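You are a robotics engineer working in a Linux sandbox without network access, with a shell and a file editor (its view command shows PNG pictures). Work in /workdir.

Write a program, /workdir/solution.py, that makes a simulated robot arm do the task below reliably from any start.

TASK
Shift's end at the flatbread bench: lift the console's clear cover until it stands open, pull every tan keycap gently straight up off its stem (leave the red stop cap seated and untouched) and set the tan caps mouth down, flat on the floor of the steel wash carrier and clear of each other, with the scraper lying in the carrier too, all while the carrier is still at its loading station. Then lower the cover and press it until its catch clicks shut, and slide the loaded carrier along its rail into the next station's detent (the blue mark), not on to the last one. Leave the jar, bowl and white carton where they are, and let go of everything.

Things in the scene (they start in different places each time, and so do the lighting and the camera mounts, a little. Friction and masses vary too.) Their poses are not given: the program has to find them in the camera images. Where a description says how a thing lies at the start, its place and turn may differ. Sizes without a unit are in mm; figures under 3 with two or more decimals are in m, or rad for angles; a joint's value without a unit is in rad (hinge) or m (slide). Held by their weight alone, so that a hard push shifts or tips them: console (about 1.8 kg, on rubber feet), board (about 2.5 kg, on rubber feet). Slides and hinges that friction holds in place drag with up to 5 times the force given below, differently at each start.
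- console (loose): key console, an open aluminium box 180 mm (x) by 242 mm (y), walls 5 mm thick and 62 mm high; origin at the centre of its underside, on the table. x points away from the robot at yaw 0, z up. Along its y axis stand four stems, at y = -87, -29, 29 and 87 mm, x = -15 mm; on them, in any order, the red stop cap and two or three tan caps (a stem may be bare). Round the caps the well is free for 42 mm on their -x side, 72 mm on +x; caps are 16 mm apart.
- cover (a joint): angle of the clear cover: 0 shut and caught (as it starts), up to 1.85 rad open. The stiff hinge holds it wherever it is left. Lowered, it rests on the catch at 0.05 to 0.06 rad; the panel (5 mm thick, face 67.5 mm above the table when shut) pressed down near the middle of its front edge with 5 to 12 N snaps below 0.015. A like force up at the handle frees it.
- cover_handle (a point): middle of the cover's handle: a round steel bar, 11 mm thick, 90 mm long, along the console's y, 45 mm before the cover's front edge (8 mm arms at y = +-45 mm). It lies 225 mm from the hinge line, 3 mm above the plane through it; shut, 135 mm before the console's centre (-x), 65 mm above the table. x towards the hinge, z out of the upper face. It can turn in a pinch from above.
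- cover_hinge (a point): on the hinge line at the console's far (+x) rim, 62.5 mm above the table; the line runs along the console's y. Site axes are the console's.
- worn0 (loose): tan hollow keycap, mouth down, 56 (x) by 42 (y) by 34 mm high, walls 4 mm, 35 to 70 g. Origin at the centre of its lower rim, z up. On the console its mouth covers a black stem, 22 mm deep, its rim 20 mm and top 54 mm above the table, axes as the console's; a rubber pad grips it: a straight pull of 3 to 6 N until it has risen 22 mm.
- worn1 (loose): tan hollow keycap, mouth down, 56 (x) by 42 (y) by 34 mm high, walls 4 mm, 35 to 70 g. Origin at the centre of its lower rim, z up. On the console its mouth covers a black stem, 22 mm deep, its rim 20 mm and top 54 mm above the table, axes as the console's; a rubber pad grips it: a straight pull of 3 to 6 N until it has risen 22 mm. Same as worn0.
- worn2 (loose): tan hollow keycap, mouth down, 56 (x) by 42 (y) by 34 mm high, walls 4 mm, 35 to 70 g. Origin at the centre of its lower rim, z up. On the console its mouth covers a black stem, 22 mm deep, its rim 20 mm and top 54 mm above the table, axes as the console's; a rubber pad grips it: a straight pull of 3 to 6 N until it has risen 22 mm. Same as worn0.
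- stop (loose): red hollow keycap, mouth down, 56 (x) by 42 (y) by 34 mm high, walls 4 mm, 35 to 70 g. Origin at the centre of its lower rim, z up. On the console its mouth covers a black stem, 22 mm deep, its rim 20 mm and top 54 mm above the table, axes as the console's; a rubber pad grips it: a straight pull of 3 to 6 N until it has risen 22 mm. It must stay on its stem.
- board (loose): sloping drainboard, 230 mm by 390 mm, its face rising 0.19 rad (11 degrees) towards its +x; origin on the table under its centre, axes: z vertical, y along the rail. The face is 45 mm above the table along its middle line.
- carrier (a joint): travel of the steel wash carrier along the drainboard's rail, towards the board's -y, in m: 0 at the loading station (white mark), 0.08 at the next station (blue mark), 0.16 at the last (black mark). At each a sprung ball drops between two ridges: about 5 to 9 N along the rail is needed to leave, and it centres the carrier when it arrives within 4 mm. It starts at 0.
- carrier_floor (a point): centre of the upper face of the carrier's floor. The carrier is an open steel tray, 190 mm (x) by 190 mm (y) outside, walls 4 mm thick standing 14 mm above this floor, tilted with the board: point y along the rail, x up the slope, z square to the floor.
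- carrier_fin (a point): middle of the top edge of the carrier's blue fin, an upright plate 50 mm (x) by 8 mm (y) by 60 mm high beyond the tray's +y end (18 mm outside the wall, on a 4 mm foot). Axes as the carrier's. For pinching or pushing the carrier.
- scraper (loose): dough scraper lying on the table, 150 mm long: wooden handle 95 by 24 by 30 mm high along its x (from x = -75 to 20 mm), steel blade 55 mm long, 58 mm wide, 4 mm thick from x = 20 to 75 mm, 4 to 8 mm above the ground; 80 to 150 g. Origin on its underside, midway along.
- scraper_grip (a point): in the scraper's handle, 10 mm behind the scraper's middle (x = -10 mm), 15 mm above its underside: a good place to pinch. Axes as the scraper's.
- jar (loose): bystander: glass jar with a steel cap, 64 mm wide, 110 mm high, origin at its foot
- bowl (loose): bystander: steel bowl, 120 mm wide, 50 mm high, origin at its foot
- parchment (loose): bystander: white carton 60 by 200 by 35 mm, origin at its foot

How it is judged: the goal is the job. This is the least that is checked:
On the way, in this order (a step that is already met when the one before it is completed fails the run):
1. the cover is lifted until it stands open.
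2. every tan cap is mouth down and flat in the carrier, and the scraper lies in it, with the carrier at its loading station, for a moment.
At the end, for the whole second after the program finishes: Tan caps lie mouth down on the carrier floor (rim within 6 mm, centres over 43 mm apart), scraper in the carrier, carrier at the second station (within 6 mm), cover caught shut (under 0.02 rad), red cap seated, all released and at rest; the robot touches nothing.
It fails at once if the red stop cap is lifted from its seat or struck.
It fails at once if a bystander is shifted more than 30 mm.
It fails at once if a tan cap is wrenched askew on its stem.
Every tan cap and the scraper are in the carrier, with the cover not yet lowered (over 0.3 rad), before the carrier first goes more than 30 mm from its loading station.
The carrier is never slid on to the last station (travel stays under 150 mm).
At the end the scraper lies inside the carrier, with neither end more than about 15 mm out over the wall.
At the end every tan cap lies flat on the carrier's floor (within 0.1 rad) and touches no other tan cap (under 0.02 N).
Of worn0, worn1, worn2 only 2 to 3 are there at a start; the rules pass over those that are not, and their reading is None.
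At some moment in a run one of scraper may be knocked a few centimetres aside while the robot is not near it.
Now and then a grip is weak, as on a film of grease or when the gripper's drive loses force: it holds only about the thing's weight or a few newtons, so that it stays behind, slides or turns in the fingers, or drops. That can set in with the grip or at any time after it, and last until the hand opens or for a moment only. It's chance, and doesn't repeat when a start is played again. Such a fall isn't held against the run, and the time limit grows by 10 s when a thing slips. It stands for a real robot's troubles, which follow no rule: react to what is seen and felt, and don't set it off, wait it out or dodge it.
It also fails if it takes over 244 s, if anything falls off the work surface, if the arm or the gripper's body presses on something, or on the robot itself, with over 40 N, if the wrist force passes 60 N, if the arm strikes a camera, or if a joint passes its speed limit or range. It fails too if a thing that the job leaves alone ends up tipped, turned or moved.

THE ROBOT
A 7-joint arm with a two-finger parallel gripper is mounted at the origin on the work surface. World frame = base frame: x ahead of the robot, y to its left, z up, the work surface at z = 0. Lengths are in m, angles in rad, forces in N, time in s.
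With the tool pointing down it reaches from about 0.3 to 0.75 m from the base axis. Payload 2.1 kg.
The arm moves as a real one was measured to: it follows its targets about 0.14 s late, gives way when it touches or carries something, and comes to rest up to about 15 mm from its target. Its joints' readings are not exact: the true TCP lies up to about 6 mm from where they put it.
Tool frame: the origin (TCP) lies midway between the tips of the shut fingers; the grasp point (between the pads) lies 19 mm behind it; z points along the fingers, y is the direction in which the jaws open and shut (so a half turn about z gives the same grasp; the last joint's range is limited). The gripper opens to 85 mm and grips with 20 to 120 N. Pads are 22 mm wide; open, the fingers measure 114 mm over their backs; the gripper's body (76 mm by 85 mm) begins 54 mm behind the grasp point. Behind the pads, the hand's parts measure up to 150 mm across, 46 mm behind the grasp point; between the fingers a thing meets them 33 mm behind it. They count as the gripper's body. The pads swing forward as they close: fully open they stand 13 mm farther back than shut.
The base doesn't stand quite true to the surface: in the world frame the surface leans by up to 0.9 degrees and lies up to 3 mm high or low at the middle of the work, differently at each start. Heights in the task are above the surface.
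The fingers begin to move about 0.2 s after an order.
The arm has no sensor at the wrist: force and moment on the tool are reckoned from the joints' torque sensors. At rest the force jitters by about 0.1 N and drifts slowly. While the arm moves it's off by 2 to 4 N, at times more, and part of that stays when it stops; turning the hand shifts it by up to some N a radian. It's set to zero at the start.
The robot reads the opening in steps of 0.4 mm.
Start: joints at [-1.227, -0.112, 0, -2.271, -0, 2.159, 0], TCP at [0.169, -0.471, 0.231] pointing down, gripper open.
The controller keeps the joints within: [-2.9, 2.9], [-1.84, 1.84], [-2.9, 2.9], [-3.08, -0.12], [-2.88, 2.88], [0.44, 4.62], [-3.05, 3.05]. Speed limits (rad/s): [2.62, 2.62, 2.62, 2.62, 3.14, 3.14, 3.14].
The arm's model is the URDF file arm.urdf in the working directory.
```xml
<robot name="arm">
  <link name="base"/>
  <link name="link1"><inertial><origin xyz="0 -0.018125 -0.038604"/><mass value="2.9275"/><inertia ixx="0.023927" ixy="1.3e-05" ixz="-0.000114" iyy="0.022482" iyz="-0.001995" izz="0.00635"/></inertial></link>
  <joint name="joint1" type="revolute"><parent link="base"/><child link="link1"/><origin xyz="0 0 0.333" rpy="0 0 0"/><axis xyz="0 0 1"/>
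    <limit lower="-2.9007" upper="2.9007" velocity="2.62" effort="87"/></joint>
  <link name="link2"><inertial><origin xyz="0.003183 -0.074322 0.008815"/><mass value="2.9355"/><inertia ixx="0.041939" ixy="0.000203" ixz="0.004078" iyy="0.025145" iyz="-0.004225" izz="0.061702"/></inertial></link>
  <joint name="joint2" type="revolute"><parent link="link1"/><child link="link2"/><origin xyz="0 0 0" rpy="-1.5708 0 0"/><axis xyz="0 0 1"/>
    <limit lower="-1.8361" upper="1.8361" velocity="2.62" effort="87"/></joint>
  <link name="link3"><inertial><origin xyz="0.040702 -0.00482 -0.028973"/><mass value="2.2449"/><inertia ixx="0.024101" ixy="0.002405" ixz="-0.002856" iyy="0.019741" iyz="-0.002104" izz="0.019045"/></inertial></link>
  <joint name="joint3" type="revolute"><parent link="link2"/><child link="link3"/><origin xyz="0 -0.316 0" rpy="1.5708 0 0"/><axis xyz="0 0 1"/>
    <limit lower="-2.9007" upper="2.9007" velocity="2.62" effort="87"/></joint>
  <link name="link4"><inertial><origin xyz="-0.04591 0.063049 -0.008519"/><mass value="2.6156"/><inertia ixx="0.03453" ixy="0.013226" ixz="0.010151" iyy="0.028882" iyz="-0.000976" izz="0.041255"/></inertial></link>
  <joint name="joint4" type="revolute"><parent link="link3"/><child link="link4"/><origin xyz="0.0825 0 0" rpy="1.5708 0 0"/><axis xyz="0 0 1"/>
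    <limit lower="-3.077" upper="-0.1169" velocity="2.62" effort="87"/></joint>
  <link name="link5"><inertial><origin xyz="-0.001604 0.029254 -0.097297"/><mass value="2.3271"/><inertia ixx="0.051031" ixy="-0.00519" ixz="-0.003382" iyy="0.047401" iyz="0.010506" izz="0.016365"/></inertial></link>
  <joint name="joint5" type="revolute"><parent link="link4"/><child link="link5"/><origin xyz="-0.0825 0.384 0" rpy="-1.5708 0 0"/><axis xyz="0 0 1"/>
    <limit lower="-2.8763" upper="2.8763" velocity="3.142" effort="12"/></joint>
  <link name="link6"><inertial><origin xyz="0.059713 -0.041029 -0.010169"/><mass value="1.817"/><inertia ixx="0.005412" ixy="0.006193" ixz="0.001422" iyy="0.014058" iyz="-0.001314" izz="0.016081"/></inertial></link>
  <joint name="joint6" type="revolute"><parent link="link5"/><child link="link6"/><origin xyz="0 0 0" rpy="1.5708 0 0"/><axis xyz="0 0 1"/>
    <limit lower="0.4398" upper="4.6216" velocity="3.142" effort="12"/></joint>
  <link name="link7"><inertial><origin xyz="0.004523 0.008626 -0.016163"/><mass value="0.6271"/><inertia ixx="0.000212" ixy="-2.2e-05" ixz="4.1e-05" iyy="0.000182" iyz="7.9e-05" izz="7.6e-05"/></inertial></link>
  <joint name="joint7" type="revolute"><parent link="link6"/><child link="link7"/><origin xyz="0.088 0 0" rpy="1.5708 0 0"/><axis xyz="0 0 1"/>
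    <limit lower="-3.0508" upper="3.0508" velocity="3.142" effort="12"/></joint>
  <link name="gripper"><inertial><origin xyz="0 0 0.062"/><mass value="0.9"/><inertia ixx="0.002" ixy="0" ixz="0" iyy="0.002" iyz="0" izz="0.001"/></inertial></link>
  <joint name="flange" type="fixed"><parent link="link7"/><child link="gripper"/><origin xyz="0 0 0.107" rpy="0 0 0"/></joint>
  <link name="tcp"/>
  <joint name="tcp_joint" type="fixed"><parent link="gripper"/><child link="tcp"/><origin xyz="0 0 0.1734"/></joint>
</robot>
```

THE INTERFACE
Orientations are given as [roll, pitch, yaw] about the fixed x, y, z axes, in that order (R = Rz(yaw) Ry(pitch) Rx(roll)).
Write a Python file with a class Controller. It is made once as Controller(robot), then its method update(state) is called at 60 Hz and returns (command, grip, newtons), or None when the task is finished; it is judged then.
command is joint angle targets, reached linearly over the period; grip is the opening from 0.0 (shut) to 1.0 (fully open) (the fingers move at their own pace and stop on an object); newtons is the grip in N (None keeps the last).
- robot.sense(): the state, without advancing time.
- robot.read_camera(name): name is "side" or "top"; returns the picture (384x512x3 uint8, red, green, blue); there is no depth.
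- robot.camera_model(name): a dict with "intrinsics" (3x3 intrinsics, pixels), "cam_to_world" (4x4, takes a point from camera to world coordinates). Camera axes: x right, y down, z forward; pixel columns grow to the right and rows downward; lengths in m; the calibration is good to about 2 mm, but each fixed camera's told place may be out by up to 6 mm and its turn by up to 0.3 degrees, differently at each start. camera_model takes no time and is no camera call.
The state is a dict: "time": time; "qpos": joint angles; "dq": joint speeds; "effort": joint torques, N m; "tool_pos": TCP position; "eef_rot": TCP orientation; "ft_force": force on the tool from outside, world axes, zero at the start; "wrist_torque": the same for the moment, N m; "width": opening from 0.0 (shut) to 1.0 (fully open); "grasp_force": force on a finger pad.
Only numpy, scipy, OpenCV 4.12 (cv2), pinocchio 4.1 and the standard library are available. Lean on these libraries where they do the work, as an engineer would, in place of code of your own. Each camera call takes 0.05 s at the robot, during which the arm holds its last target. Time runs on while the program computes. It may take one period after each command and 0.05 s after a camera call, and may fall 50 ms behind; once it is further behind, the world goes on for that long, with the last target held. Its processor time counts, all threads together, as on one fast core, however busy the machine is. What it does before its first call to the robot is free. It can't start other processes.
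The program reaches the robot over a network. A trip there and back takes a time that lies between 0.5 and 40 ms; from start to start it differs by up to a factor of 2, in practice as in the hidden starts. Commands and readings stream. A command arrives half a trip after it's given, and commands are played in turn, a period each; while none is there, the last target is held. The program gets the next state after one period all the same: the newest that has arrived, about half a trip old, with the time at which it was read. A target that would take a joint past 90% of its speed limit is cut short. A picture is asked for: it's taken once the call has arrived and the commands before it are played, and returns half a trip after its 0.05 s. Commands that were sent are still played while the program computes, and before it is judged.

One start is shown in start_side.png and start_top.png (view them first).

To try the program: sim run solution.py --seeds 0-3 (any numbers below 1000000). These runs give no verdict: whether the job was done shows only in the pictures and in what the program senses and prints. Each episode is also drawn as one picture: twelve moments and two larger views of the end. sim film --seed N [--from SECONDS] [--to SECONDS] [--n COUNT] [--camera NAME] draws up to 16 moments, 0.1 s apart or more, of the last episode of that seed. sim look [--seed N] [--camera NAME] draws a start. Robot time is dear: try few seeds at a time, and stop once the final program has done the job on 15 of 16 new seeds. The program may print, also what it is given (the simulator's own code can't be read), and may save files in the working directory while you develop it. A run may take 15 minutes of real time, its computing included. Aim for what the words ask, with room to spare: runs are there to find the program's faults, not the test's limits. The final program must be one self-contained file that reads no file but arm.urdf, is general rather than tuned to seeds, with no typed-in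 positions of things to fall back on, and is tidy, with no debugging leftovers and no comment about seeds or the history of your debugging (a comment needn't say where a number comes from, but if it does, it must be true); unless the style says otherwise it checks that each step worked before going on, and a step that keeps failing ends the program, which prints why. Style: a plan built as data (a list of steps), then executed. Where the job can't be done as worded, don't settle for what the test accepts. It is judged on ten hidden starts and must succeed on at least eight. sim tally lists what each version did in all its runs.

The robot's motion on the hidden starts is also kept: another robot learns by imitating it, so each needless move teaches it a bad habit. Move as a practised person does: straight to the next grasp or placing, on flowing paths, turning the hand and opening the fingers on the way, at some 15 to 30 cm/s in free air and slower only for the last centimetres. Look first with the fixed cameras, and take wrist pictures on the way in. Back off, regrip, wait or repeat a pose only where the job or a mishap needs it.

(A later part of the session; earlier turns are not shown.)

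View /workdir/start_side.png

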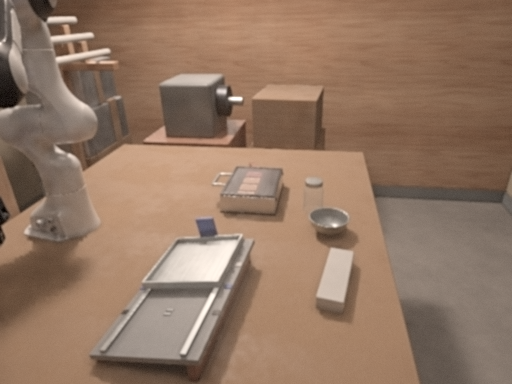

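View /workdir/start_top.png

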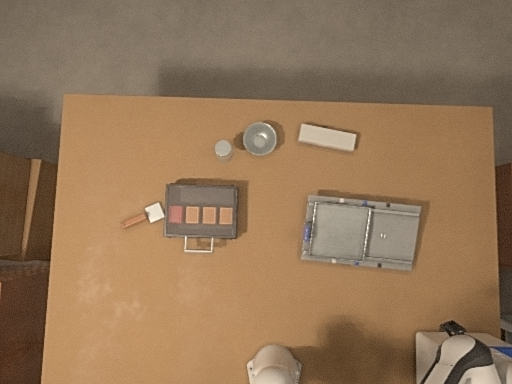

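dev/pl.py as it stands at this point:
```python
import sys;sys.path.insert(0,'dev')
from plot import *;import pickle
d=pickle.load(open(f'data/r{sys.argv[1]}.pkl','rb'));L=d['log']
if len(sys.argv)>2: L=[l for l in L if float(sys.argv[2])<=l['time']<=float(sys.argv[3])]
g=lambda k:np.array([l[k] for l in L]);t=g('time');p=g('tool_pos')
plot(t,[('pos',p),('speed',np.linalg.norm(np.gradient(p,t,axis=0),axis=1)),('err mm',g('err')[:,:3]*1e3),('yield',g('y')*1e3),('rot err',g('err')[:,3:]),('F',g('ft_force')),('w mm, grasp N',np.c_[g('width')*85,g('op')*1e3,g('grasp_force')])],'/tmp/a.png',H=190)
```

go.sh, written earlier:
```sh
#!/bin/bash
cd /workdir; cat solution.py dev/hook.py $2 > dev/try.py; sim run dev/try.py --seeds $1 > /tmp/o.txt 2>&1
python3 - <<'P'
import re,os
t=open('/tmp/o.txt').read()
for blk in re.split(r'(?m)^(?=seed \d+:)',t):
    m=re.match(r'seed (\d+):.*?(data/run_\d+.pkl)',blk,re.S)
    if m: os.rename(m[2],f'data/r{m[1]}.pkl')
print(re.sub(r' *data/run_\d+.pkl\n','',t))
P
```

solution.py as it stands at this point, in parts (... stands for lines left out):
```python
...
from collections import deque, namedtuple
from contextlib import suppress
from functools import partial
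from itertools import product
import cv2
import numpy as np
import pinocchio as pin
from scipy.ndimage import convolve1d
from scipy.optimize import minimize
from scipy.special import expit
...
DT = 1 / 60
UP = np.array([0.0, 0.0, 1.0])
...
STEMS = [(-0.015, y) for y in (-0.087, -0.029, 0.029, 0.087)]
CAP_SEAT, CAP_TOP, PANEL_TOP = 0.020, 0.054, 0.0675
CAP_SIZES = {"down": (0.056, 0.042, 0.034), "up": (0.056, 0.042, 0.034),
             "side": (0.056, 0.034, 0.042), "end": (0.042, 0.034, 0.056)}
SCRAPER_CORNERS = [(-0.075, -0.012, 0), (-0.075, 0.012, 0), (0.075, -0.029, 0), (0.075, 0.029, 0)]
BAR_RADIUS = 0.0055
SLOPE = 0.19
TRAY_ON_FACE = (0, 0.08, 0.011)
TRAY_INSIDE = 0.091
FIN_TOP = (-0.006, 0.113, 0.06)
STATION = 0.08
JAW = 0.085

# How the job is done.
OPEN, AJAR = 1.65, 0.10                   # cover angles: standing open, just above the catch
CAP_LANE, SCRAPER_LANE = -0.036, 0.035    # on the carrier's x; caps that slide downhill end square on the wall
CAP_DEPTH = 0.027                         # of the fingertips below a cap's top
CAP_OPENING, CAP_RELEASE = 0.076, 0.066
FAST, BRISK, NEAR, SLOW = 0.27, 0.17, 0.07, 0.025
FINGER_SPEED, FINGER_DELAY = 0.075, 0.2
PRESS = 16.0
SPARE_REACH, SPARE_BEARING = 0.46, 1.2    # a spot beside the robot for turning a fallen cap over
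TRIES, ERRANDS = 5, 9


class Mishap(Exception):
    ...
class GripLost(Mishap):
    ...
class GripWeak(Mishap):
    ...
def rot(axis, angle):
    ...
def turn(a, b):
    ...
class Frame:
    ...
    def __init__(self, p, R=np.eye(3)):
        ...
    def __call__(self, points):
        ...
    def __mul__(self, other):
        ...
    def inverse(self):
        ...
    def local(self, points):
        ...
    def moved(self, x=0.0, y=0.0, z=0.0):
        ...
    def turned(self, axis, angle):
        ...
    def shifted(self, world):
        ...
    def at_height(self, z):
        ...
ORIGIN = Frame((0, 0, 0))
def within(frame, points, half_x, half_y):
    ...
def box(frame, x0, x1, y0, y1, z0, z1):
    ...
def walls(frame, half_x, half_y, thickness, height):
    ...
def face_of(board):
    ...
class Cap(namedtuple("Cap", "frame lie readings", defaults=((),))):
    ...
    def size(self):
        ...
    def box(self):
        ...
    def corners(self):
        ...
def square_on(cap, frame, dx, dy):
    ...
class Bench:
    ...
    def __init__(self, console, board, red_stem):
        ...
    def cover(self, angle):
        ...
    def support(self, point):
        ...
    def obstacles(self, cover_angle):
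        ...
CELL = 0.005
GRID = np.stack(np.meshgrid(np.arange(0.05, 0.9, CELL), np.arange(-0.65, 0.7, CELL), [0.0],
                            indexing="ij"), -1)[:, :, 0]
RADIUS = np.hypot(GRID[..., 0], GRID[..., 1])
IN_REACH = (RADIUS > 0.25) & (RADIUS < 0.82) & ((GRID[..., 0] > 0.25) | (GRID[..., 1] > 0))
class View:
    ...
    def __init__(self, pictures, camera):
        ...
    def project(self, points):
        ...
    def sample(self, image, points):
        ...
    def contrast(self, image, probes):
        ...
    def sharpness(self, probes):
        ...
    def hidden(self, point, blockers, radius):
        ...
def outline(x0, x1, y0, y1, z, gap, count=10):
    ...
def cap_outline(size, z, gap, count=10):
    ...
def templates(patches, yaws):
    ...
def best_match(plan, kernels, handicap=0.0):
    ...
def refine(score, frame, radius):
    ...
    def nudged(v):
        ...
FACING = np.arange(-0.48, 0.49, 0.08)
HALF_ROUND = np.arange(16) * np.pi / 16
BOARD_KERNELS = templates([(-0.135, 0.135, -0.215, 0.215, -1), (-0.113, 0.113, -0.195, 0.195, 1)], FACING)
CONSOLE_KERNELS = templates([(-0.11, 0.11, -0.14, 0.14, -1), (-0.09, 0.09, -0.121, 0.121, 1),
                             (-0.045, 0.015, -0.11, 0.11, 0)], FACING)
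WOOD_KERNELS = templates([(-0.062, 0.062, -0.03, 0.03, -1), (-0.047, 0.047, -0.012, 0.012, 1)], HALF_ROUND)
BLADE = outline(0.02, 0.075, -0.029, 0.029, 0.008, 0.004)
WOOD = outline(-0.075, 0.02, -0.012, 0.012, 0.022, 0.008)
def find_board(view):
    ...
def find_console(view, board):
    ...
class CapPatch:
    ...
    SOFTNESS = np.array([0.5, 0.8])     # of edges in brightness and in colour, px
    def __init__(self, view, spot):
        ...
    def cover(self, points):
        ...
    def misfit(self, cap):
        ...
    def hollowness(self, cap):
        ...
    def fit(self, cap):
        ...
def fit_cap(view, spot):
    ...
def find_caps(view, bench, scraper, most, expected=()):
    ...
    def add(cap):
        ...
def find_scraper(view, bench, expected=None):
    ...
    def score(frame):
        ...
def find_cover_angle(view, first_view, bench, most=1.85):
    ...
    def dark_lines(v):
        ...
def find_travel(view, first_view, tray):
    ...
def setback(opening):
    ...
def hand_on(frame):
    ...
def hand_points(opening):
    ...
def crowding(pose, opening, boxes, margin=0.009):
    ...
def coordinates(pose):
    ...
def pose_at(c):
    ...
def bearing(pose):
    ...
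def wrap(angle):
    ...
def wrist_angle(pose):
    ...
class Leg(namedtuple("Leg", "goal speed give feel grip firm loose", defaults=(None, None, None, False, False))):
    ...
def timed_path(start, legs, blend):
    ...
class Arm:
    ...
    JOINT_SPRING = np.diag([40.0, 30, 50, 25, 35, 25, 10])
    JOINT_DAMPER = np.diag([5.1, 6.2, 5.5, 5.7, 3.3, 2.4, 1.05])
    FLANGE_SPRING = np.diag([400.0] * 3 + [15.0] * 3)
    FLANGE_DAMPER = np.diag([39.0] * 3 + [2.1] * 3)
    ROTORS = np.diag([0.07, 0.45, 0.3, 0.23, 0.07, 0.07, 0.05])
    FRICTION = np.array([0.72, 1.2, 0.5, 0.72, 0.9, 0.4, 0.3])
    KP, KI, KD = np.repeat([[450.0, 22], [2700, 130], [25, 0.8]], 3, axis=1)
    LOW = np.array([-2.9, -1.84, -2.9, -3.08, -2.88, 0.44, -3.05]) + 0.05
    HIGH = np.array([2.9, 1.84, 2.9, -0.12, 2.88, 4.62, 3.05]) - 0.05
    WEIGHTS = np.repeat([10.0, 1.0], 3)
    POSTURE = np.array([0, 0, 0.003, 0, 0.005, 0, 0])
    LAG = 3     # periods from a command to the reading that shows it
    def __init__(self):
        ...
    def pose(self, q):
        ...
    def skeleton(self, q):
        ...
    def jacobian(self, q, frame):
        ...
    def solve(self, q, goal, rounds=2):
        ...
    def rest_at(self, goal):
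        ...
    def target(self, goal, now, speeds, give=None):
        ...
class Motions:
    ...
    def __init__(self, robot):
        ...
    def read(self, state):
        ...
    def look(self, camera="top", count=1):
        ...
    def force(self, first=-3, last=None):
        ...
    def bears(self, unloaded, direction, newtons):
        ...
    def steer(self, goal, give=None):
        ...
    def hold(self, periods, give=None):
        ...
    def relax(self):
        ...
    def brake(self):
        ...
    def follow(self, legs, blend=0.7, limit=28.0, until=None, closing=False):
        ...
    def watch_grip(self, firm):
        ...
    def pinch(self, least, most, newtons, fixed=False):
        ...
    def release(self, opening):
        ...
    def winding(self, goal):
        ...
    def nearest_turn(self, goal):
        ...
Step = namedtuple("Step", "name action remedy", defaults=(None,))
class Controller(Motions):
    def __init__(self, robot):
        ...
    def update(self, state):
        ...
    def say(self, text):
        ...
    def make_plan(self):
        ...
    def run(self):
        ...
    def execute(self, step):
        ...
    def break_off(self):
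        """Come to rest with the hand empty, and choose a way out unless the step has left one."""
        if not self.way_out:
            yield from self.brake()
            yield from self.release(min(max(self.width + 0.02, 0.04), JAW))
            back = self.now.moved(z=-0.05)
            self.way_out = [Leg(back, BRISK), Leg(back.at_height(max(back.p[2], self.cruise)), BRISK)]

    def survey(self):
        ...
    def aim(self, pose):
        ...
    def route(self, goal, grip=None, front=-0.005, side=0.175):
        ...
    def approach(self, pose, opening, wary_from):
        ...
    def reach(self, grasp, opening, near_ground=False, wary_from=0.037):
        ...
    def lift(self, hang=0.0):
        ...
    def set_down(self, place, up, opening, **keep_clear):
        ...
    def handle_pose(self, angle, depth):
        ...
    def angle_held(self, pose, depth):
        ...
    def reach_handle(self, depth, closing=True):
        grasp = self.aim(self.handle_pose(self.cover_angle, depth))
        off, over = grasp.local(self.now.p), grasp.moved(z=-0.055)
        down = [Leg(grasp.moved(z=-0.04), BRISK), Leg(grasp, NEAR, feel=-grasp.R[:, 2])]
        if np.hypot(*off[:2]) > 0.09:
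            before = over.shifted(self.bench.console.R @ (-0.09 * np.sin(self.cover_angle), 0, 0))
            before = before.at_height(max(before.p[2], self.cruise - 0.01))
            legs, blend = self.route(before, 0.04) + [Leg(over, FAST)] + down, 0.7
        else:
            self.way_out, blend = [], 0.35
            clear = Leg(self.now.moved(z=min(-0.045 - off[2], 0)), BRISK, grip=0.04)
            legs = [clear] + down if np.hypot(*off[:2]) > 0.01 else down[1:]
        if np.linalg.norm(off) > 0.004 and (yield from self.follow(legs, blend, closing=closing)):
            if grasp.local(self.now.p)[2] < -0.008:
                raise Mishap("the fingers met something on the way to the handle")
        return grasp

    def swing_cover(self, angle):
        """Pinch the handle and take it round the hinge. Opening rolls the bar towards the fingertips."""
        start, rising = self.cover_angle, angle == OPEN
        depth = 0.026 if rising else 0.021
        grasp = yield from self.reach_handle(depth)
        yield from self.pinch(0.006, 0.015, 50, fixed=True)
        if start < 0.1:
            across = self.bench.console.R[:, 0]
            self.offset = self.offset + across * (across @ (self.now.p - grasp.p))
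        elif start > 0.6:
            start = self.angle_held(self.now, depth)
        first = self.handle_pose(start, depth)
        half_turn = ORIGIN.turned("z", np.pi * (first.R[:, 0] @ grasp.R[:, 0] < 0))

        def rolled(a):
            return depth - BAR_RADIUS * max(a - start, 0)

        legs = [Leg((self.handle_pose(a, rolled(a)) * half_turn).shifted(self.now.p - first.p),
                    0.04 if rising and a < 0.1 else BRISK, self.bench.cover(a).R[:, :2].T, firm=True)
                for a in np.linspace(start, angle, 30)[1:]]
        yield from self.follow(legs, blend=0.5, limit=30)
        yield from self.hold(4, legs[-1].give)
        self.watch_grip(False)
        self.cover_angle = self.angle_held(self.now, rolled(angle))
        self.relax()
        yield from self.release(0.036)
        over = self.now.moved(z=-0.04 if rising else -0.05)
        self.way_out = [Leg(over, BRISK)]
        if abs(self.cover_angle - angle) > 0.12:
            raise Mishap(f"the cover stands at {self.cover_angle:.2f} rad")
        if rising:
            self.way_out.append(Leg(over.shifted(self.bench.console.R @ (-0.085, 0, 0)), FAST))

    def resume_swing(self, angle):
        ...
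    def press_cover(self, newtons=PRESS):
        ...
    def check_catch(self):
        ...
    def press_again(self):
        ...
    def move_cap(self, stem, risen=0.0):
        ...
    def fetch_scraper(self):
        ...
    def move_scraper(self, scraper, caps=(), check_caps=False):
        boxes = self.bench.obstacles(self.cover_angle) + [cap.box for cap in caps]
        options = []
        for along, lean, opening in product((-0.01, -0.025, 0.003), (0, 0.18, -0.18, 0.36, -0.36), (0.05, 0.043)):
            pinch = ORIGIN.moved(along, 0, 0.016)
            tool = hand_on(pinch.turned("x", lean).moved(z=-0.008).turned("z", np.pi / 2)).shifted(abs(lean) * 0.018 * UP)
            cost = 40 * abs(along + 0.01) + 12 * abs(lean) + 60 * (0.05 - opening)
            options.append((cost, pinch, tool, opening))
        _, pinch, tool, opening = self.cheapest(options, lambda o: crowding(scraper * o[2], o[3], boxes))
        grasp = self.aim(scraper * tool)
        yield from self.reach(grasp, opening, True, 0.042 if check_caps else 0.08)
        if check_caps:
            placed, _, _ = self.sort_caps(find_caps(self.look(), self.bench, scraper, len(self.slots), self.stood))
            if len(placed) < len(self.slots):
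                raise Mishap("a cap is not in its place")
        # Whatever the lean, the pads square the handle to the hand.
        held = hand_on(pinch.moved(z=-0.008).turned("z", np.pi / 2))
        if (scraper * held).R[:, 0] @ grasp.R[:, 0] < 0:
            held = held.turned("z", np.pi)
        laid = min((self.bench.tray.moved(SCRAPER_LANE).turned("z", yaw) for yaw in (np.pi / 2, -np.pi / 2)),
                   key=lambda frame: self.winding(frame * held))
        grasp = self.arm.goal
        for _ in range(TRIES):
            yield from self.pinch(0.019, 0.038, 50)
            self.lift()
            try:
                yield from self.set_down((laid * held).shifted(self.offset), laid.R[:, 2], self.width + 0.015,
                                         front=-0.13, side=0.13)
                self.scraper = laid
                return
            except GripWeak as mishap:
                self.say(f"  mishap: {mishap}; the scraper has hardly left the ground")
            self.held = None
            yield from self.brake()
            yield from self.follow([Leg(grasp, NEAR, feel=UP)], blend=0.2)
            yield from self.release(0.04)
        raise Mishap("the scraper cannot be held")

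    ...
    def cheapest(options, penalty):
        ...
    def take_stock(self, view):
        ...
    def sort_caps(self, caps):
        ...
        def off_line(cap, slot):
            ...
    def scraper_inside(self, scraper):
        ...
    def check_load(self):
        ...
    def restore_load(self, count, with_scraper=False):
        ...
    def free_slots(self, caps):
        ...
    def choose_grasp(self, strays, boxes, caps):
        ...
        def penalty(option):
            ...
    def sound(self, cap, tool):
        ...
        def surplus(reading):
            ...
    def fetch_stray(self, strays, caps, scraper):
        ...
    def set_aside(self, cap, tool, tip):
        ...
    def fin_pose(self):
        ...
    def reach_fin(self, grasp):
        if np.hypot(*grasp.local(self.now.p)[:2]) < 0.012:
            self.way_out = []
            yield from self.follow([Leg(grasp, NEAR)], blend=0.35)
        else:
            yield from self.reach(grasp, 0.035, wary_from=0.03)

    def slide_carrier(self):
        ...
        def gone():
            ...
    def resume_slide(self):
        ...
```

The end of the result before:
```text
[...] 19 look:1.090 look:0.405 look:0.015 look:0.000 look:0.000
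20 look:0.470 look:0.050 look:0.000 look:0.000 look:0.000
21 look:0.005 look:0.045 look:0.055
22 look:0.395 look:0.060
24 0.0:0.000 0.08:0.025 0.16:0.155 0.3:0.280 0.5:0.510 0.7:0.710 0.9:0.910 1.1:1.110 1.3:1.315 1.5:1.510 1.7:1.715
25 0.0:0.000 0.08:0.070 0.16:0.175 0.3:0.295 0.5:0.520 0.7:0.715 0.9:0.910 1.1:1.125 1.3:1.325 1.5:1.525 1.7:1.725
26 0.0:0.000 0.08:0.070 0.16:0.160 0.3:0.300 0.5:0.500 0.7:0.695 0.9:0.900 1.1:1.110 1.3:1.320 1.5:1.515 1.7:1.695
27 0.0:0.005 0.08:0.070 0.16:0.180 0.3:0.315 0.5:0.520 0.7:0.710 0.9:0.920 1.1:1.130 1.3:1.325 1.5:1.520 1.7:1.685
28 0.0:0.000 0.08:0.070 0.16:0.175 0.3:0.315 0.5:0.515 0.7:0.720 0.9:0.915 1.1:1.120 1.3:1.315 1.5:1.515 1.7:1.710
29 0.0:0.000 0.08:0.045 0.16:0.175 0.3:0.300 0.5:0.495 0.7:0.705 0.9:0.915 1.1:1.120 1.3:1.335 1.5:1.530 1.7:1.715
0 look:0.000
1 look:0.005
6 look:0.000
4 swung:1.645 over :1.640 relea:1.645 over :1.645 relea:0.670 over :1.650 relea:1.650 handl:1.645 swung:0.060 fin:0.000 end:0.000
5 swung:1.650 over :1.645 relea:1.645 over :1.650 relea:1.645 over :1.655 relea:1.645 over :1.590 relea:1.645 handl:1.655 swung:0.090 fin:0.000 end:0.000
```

```bash
cd /workdir && dev/go.sh 30-33 | cut -c1-150; dev/go.sh 13,34,35,36 dev/drop.py | cut -c1-150
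```

```text
seed 30: ran (60.97 s, 1.02 s of it while the program computed)
  peaks (forces smoothed over 0.04 s; joint_speed as a share of its limit): {'wrist_N': 23.96, 'joint_speed': 0.35}
  printed:
       0.0 s  open the cover
       8.3 s  move the cap on stem 0 to the carrier
      15.3 s    set down +7 mm from the expected height
      15.6 s  move the cap on stem 1 to the carrier
      23.5 s    set down +8 mm from the expected height
      23.8 s  move the cap on stem 3 to the carrier
      32.1 s    set down +9 mm from the expected height
      32.4 s  move the scraper to the carrier
      42.4 s    set down +13 mm from the expected height
      42.7 s  check the load
      46.4 s  lower the cover
      50.3 s  press the cover shut
      53.1 s    the panel stopped -7 mm from its shut height
      53.1 s  check the catch
      55.9 s    seen: the cover at 0.000 rad
      55.9 s  slide the carrier to the next station
      59.5 s    travel 80.4 mm as felt, 79.0 mm as seen
      59.5 s  the job is done
seed 31: ran (61.42 s, 1.17 s of it while the program computed)
  peaks (forces smoothed over 0.04 s; joint_speed as a share of its limit): {'wrist_N': 23.77, 'joint_speed': 0.53}
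  printed:
       0.0 s  open the cover
       4.1 s    mishap: the fingers met something on the way to the handle
       4.6 s    seen: the cover at 0.00 rad
       9.1 s  move the cap on stem 0 to the carrier
      16.0 s    set down +2 mm from the expected height
      16.2 s  move the cap on stem 1 to the carrier
      20.4 s    mishap: the grip went weak; the cap is still on its stem
      25.8 s    set down -1 mm from the expected height
      26.1 s  move the cap on stem 2 to the carrier
      33.3 s    set down +3 mm from the expected height
      33.6 s  move the scraper to the carrier
      43.6 s    set down +2 mm from the expected height
      43.9 s  check the load
      47.1 s  lower the cover
      51.0 s  press the cover shut
      53.5 s    the panel stopped -4 mm from its shut height
      53.5 s  check the catch
      56.2 s    seen: the cover at 0.000 rad
      56.2 s  slide the carrier to the next station
      59.9 s    travel 81.0 mm as felt, 81.5 mm as seen
      59.9 s  the job is done
seed 32: ran (51.85 s, 1.14 s of it while the program computed)
  peaks (forces smoothed over 0.04 s; joint_speed as a share of its limit): {'wrist_N': 23.74, 'joint_speed': 0.48}
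  printed:
       0.0 s  open the cover
       8.3 s  move the cap on stem 1 to the carrier
      15.3 s    set down +4 mm from the expected height
      15.6 s  move the cap on stem 3 to the carrier
      23.6 s    set down +5 mm from the expected height
      23.9 s  move the scraper to the carrier
      33.8 s    set down +5 mm from the expected height
      34.1 s  check the load
      37.5 s  lower the cover
      41.4 s  press the cover shut
      44.0 s    the panel stopped -3 mm from its shut height
      44.0 s  check the catch
      46.7 s    seen: the cover at 0.000 rad
      46.7 s  slide the carrier to the next station
      50.4 s    travel 81.1 mm as felt, 82.0 mm as seen
      50.4 s  the job is done
seed 33: ran (62.07 s, 1.09 s of it while the program computed)
  peaks (forces smoothed over 0.04 s; joint_speed as a share of its limit): {'wrist_N': 24.35, 'joint_speed': 0.44}
  printed:
       0.0 s  open the cover
       8.6 s  move the cap on stem 0 to the carrier
      15.7 s    set down +3 mm from the expected height
      15.9 s  move the cap on stem 1 to the carrier
      23.9 s    set down +3 mm from the expected height
      24.1 s  move the cap on stem 2 to the carrier
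      32.1 s    set down +4 mm from the expected height
      32.4 s  move the scraper to the carrier
      43.4 s    set down +3 mm from the expected height
      43.7 s  check the load
      47.5 s  lower the cover
      51.5 s  press the cover shut
      54.1 s    the panel stopped -3 mm from its shut height
      54.1 s  check the catch
      56.9 s    seen: the cover at 0.000 rad
      56.9 s  slide the carrier to the next station
      60.6 s    travel 80.6 mm as felt, 82.0 mm as seen
      60.6 s  the job is done
seed 30 drawn, picture: /workdir/pics/film_68_30.png
seed 31 drawn, picture: /workdir/pics/film_68_31.png
seed 32 drawn, picture: /workdir/pics/film_68_32.png
seed 33 drawn, picture: /workdir/pics/film_68_33.png
4 run

seed 13: ran (61.06 s, 2.07 s of it while the program computed)
  peaks (forces smoothed over 0.04 s; joint_speed as a share of its limit): {'wrist_N': 13.46, 'joint_speed': 0.35}
  printed:
       0.0 s  open the cover
       8.4 s  move the cap on stem 0 to the carrier
      13.5 s  [forced drop at [516.8 -50.7 148.1]]
      14.2 s    mishap: it slipped from the fingers
      16.4 s    seen: 0 caps in place, 2 on stems, astray: ['down']
      19.6 s    its top is 34 mm high: it lies 'down'
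      24.8 s    set down +0 mm from the expected height
      26.9 s    seen: 1 caps in place, 2 on stems, astray: []
      26.9 s  move the cap on stem 1 to the carrier
      34.4 s    set down +4 mm from the expected height
      34.7 s  move the cap on stem 2 to the carrier
      42.1 s    set down +4 mm from the expected height
      42.4 s  move the scraper to the carrier
      52.0 s    set down +3 mm from the expected height
      52.3 s  check the load
      55.7 s  lower the cover
      59.6 s  the job is done
seed 34: ran (103.23 s, 4.09 s of it while the program computed)
  peaks (forces smoothed over 0.04 s; joint_speed as a share of its limit): {'wrist_N': 14.3, 'joint_speed': 0.78}
  printed:
       0.0 s  open the cover
       8.3 s  move the cap on stem 0 to the carrier
      13.1 s  [forced drop at [560.1 -13.3 148.6]]
      13.7 s    mishap: it slipped from the fingers
      15.8 s    seen: 0 caps in place, 2 on stems, astray: ['side']
      19.3 s    its top is 35 mm high: it lies 'side'
      22.4 s    tipping the cap over
      22.4 s    mishap: the grip went weak
      25.2 s    seen: 0 caps in place, 2 on stems, astray: ['side']
      28.6 s    its top is 35 mm high: it lies 'side'
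      31.7 s    tipping the cap over
      37.0 s    set down -4 mm from the expected height
      40.1 s    seen: 0 caps in place, 2 on stems, astray: ['end']
      44.4 s    its top is 30 mm high: it lies 'down'
      48.1 s    mishap: the grip went weak
      51.3 s    seen: 0 caps in place, 2 on stems, astray: ['end']
      55.7 s    its top is 30 mm high: it lies 'down'
      64.5 s    set down -3 mm from the expected height
      66.6 s    seen: 1 caps in place, 2 on stems, astray: []
      66.6 s  move the cap on stem 1 to the carrier
      70.5 s    mishap: the grip went weak; the cap is still on its stem
      75.8 s    set down +3 mm from the expected height
      76.1 s  move the cap on stem 3 to the carrier
      84.1 s    set down +6 mm from the expected height
      84.4 s  move the scraper to the carrier
      94.1 s    set down +3 mm from the expected height
      94.4 s  check the load
      97.8 s  lower the cover
     101.7 s  the job is done
seed 35: ran (99.17 s, 3.89 s of it while the program computed)
  peaks (forces smoothed over 0.04 s; joint_speed as a share of its limit): {'wrist_N': 13.56, 'joint_speed': 0.6}
  printed:
       0.0 s  open the cover
       8.2 s  move the cap on stem 0 to the carrier
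      13.1 s  [forced drop at [519.6 -24.9 148.2]]
      13.7 s    mishap: it slipped from the fingers
      15.7 s    seen: 0 caps in place, 1 on stems, astray: ['side']
      18.7 s    its top is 40 mm high: it lies 'side'
      21.4 s    tipping the cap over
      26.5 s    set down +1 mm from the expected height
      29.6 s    seen: 0 caps in place, 1 on stems, astray: ['side']
      34.4 s    its top is 4 mm high: it lies 'up'
      37.6 s    tipping the cap over
      42.2 s    set down +7 mm from the expected height
      45.3 s    seen: 0 caps in place, 1 on stems, astray: ['side']
      49.0 s    its top is 42 mm high: it lies 'side'
      52.0 s    tipping the cap over
      56.9 s    set down +2 mm from the expected height
      60.0 s    seen: 0 caps in place, 1 on stems, astray: ['down']
      63.8 s    its top is 35 mm high: it lies 'down'
      71.9 s    set down -0 mm from the expected height
      73.8 s    seen: 1 caps in place, 1 on stems, astray: []
      73.8 s  move the cap on stem 1 to the carrier
      80.9 s    set down +4 mm from the expected height
      81.2 s  move the scraper to the carrier
      90.4 s    set down +0 mm from the expected height
      90.7 s  check the load
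      93.9 s  lower the cover
      97.6 s  the job is done
seed 36: ran (58.72 s, 1.93 s of it while the program computed)
  peaks (forces smoothed over 0.04 s; joint_speed as a share of its limit): {'wrist_N': 10.63, 'joint_speed': 0.67}
  printed:
       0.0 s  open the cover
       8.6 s  move the cap on stem 2 to the carrier
      11.8 s    mishap: the grip went weak; the cap is still on its stem
      15.3 s  [forced drop at [548.1 114.7 147.8]]
      16.0 s    mishap: it slipped from the fingers
      18.6 s    seen: 0 caps in place, 1 on stems, astray: ['side']
      22.4 s    its top is 34 mm high: it lies 'down'
      29.3 s    set down +2 mm from the expected height
      31.8 s    seen: 1 caps in place, 1 on stems, astray: []
      31.8 s  move the cap on stem 3 to the carrier
      39.8 s    set down +5 mm from the expected height
      40.1 s  move the scraper to the carrier
      49.6 s    set down +3 mm from the expected height
      49.9 s  check the load
      53.4 s  lower the cover
      57.3 s  the job is done
seed 13 drawn, picture: /workdir/pics/film_72_13.png
seed 34 drawn, picture: /workdir/pics/film_72_34.png
seed 35 drawn, picture: /workdir/pics/film_72_35.png
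seed 36 drawn, picture: /workdir/pics/film_72_36.png
4 run
```

```bash
cd /workdir && python3 dev/pl.py 31 2.5 6.5; cat > dev/ends.py <<'E'
import sys,cv2,numpy as np
ims=[cv2.imread(f) for f in sys.argv[1:]]
print(ims[0].shape)
E
python3 dev/ends.py pics/film_68_30.png
```

View /tmp/a.png

View /workdir/pics/film_68_30.png

```text
(1125, 1200, 3)
```

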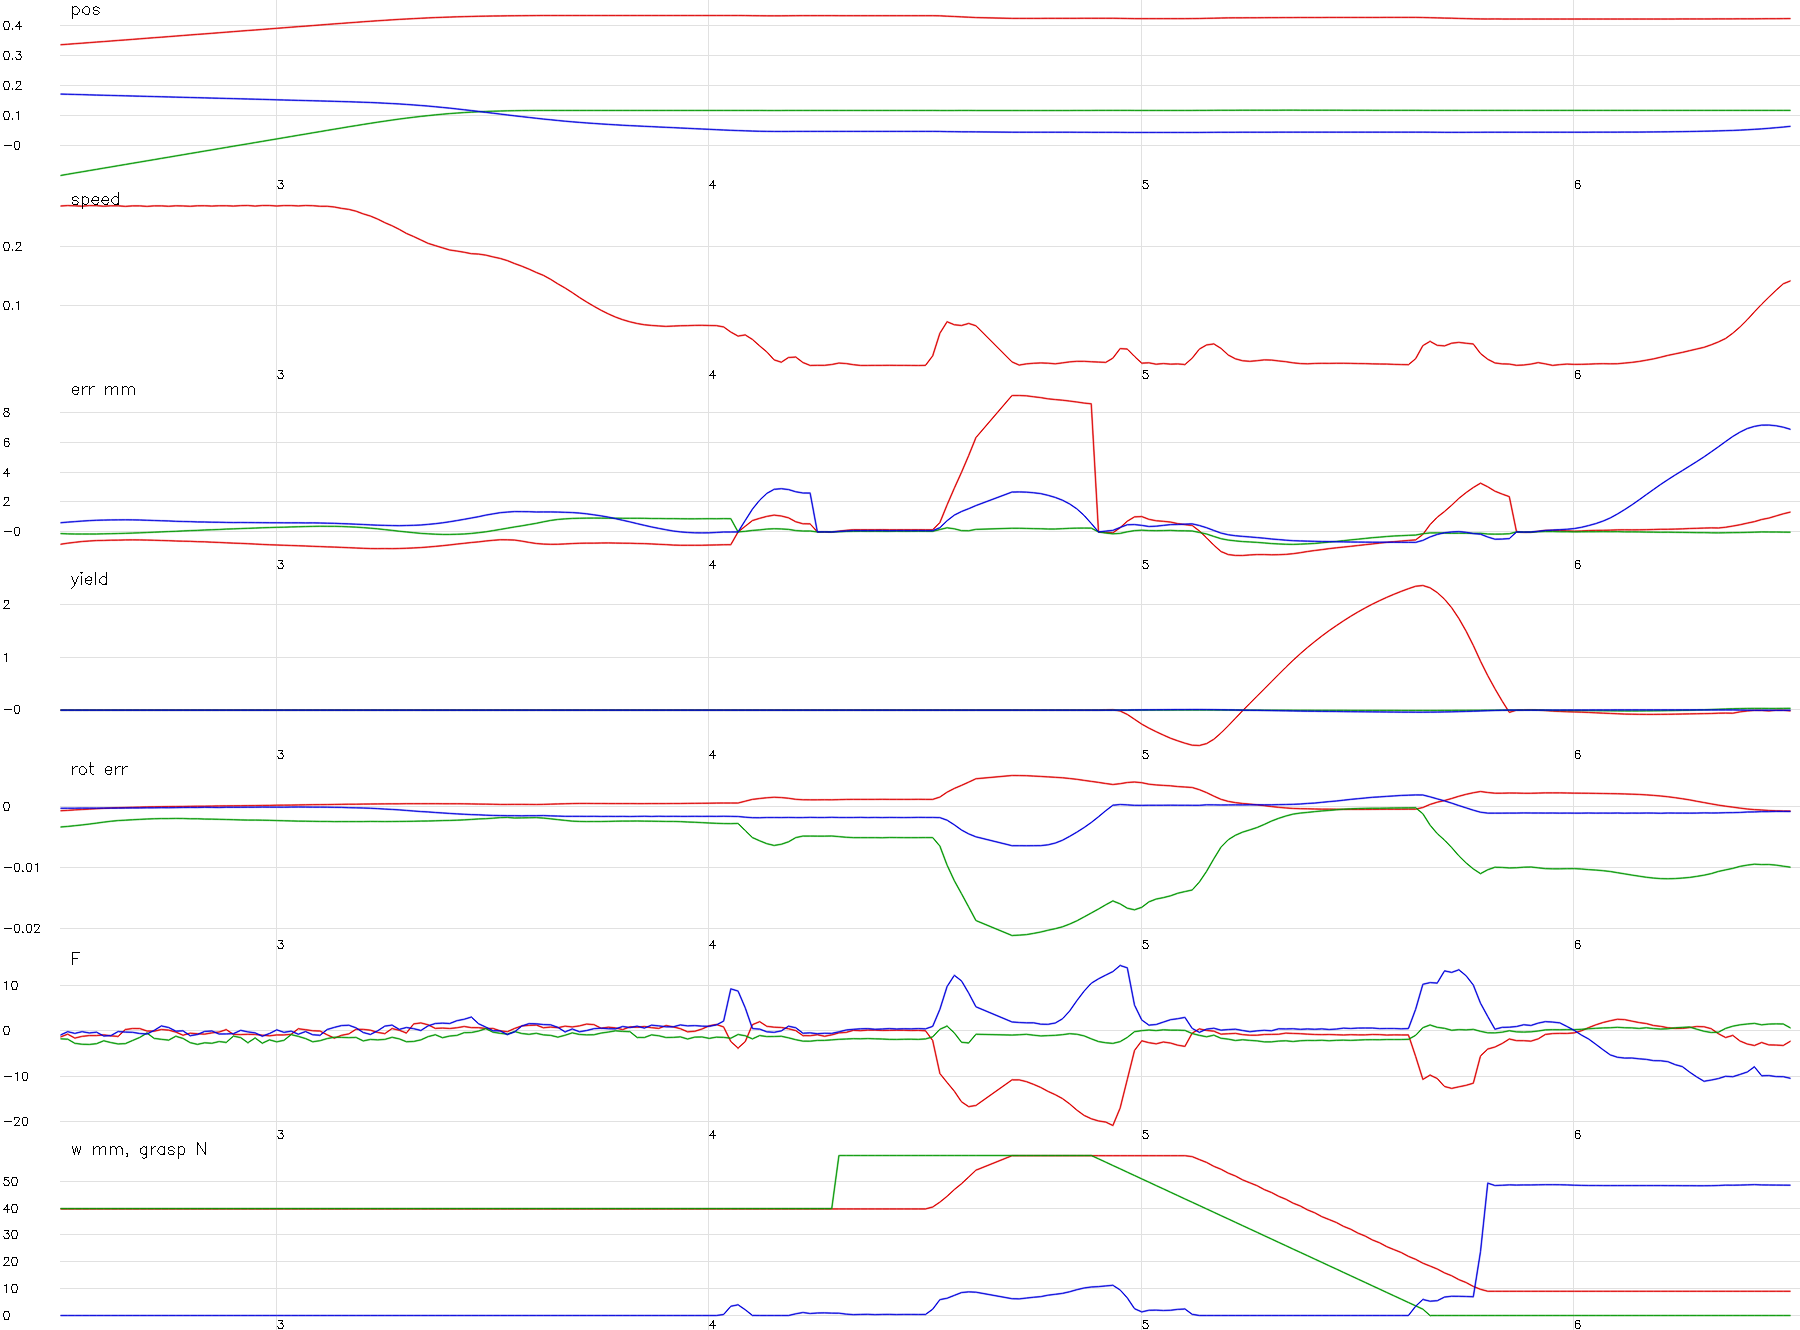

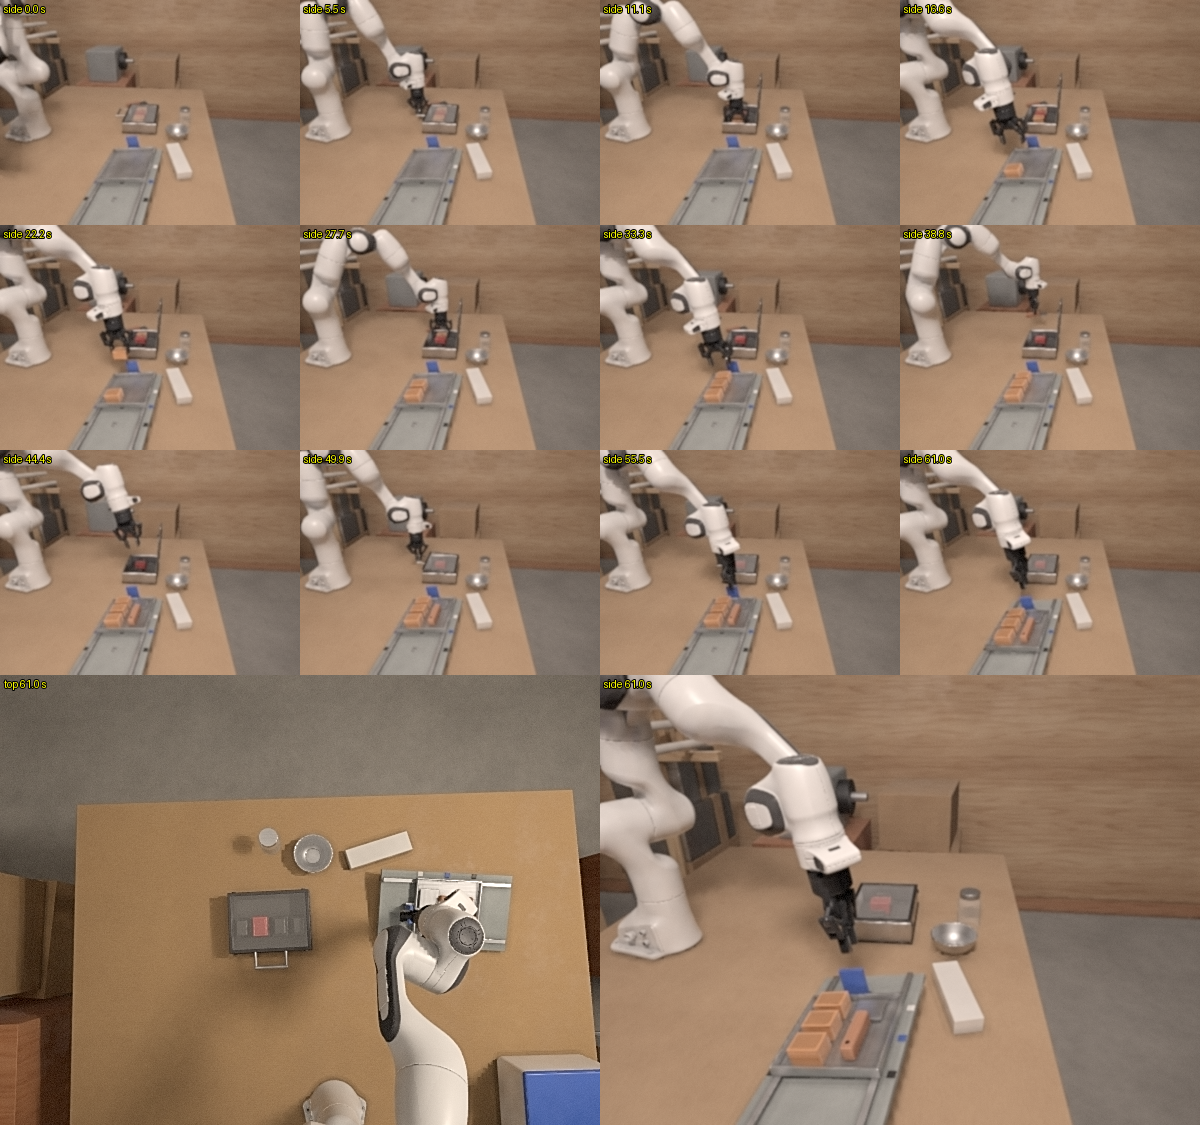

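```bash
cd /workdir && python3 - <<'E'
s=open('solution.py').read()
def rep(a,b,n=1):
    global s
    assert s.count(a)==n,(s.count(a),a)
    s=s.replace(a,b)
rep("CAP_OPENING, CAP_RELEASE = 0.076, 0.066\n","CAP_OPENING, CAP_RELEASE = 0.076, 0.066\nBAR_OPENING = 0.035                       # puts a finger midway between the handle and the cover's edge\n")
rep("Leg(grasp, NEAR, feel=-grasp.R[:, 2])]","Leg(grasp, NEAR)]")
rep("self.route(before, 0.04)","self.route(before, BAR_OPENING)")
rep("0)), BRISK, grip=0.04)","0)), BRISK)")
rep('''        if np.linalg.norm(off) > 0.004 and (yield from self.follow(legs, blend, closing=closing)):
            if grasp.local(self.now.p)[2] < -0.008:
                raise Mishap("the fingers met something on the way to the handle")
''','''        if np.linalg.norm(off) > 0.004:
            yield from self.follow(legs, blend, limit=22, closing=closing)
''')
rep("yield from self.release(0.036)","yield from self.release(BAR_OPENING)")
rep("            yield from self.release(min(max(self.width + 0.02, 0.04), JAW))","            yield from self.release(np.clip(self.width + 0.02 * (self.opening == 0), BAR_OPENING, JAW))")
rep(".moved(z=-0.008).turned(\"z\", np.pi / 2))",".moved(z=-0.011).turned(\"z\", np.pi / 2))",2)
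open('solution.py','w').write(s)
E
awk 'length>120{print FILENAME": "FNR": "$0}' solution.py; python3 -m pyflakes solution.py 2>&1 | head; python3 - <<'E'
import re,ast,collections
s=open('/workdir/solution.py').read()
c=collections.Counter(re.findall(r'[A-Za-z_]\w+',s))
t=ast.parse(s);names=set()
for n in ast.walk(t):
    if isinstance(n,(ast.FunctionDef,ast.ClassDef)):names.add(n.name)
    if isinstance(n,ast.Name) and isinstance(n.ctx,ast.Store):names.add(n.id)
    if isinstance(n,ast.Attribute) and isinstance(n.ctx,ast.Store):names.add(n.attr)
    if isinstance(n,ast.alias):names.add(n.asname or n.name)
    if isinstance(n,ast.arg):names.add(n.arg)
print([n for n in names if len(n)>1 and c[n]<2])
E
```

```text
solution.py: 311:     console, _ = refine(lambda f: -view.contrast(view.tint, f(rim)).mean(), Frame(GRID[cell], rot("z", FACING[k])), 0.12)
solution.py: 365:         rings = [cap_outline(cap.size - (2 * gap, 2 * gap, 0), cap.size[2], 0)[0] for gap in np.arange(0.002, 0.017, 0.002)]
solution.py: 410:                              for f in (frame.moved(x=-slid) for slid in np.arange(0, 0.031, 0.005))), key=lambda f: f[0])
solution.py: 430:     plan = (1 - view.sample(view.grey, points)) * np.where(on_board, 1, np.clip(view.sample(view.ruddy, points) / 14, 0, 1))
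solution.py: 913:             Leg(place.shifted(0.036 * up), BRISK), Leg(place.shifted(0.014 * up), NEAR, feel=up), Leg(below, SLOW, feel=up)]
solution.py: 1060:             tool = hand_on(pinch.turned("x", lean).moved(z=-0.011).turned("z", np.pi / 2)).shifted(abs(lean) * 0.018 * UP)
solution.py: 1156:             self.say(f"  seen: {len(placed)} caps in place, {len(stems)} on stems, astray: {[cap.lie for cap in strays]}")
solution.py: 1197:         """Touch a cap's top with shut fingers. Returns the cap as its height shows it, and the arm's error in height."""
solution.py: 1221:             boxes += [box(scraper, -0.075, 0.02, -0.012, 0.012, 0, 0.03), box(scraper, 0.02, 0.075, -0.029, 0.029, 0, 0.008)]
['__call__', 'update', '__mul__']
```

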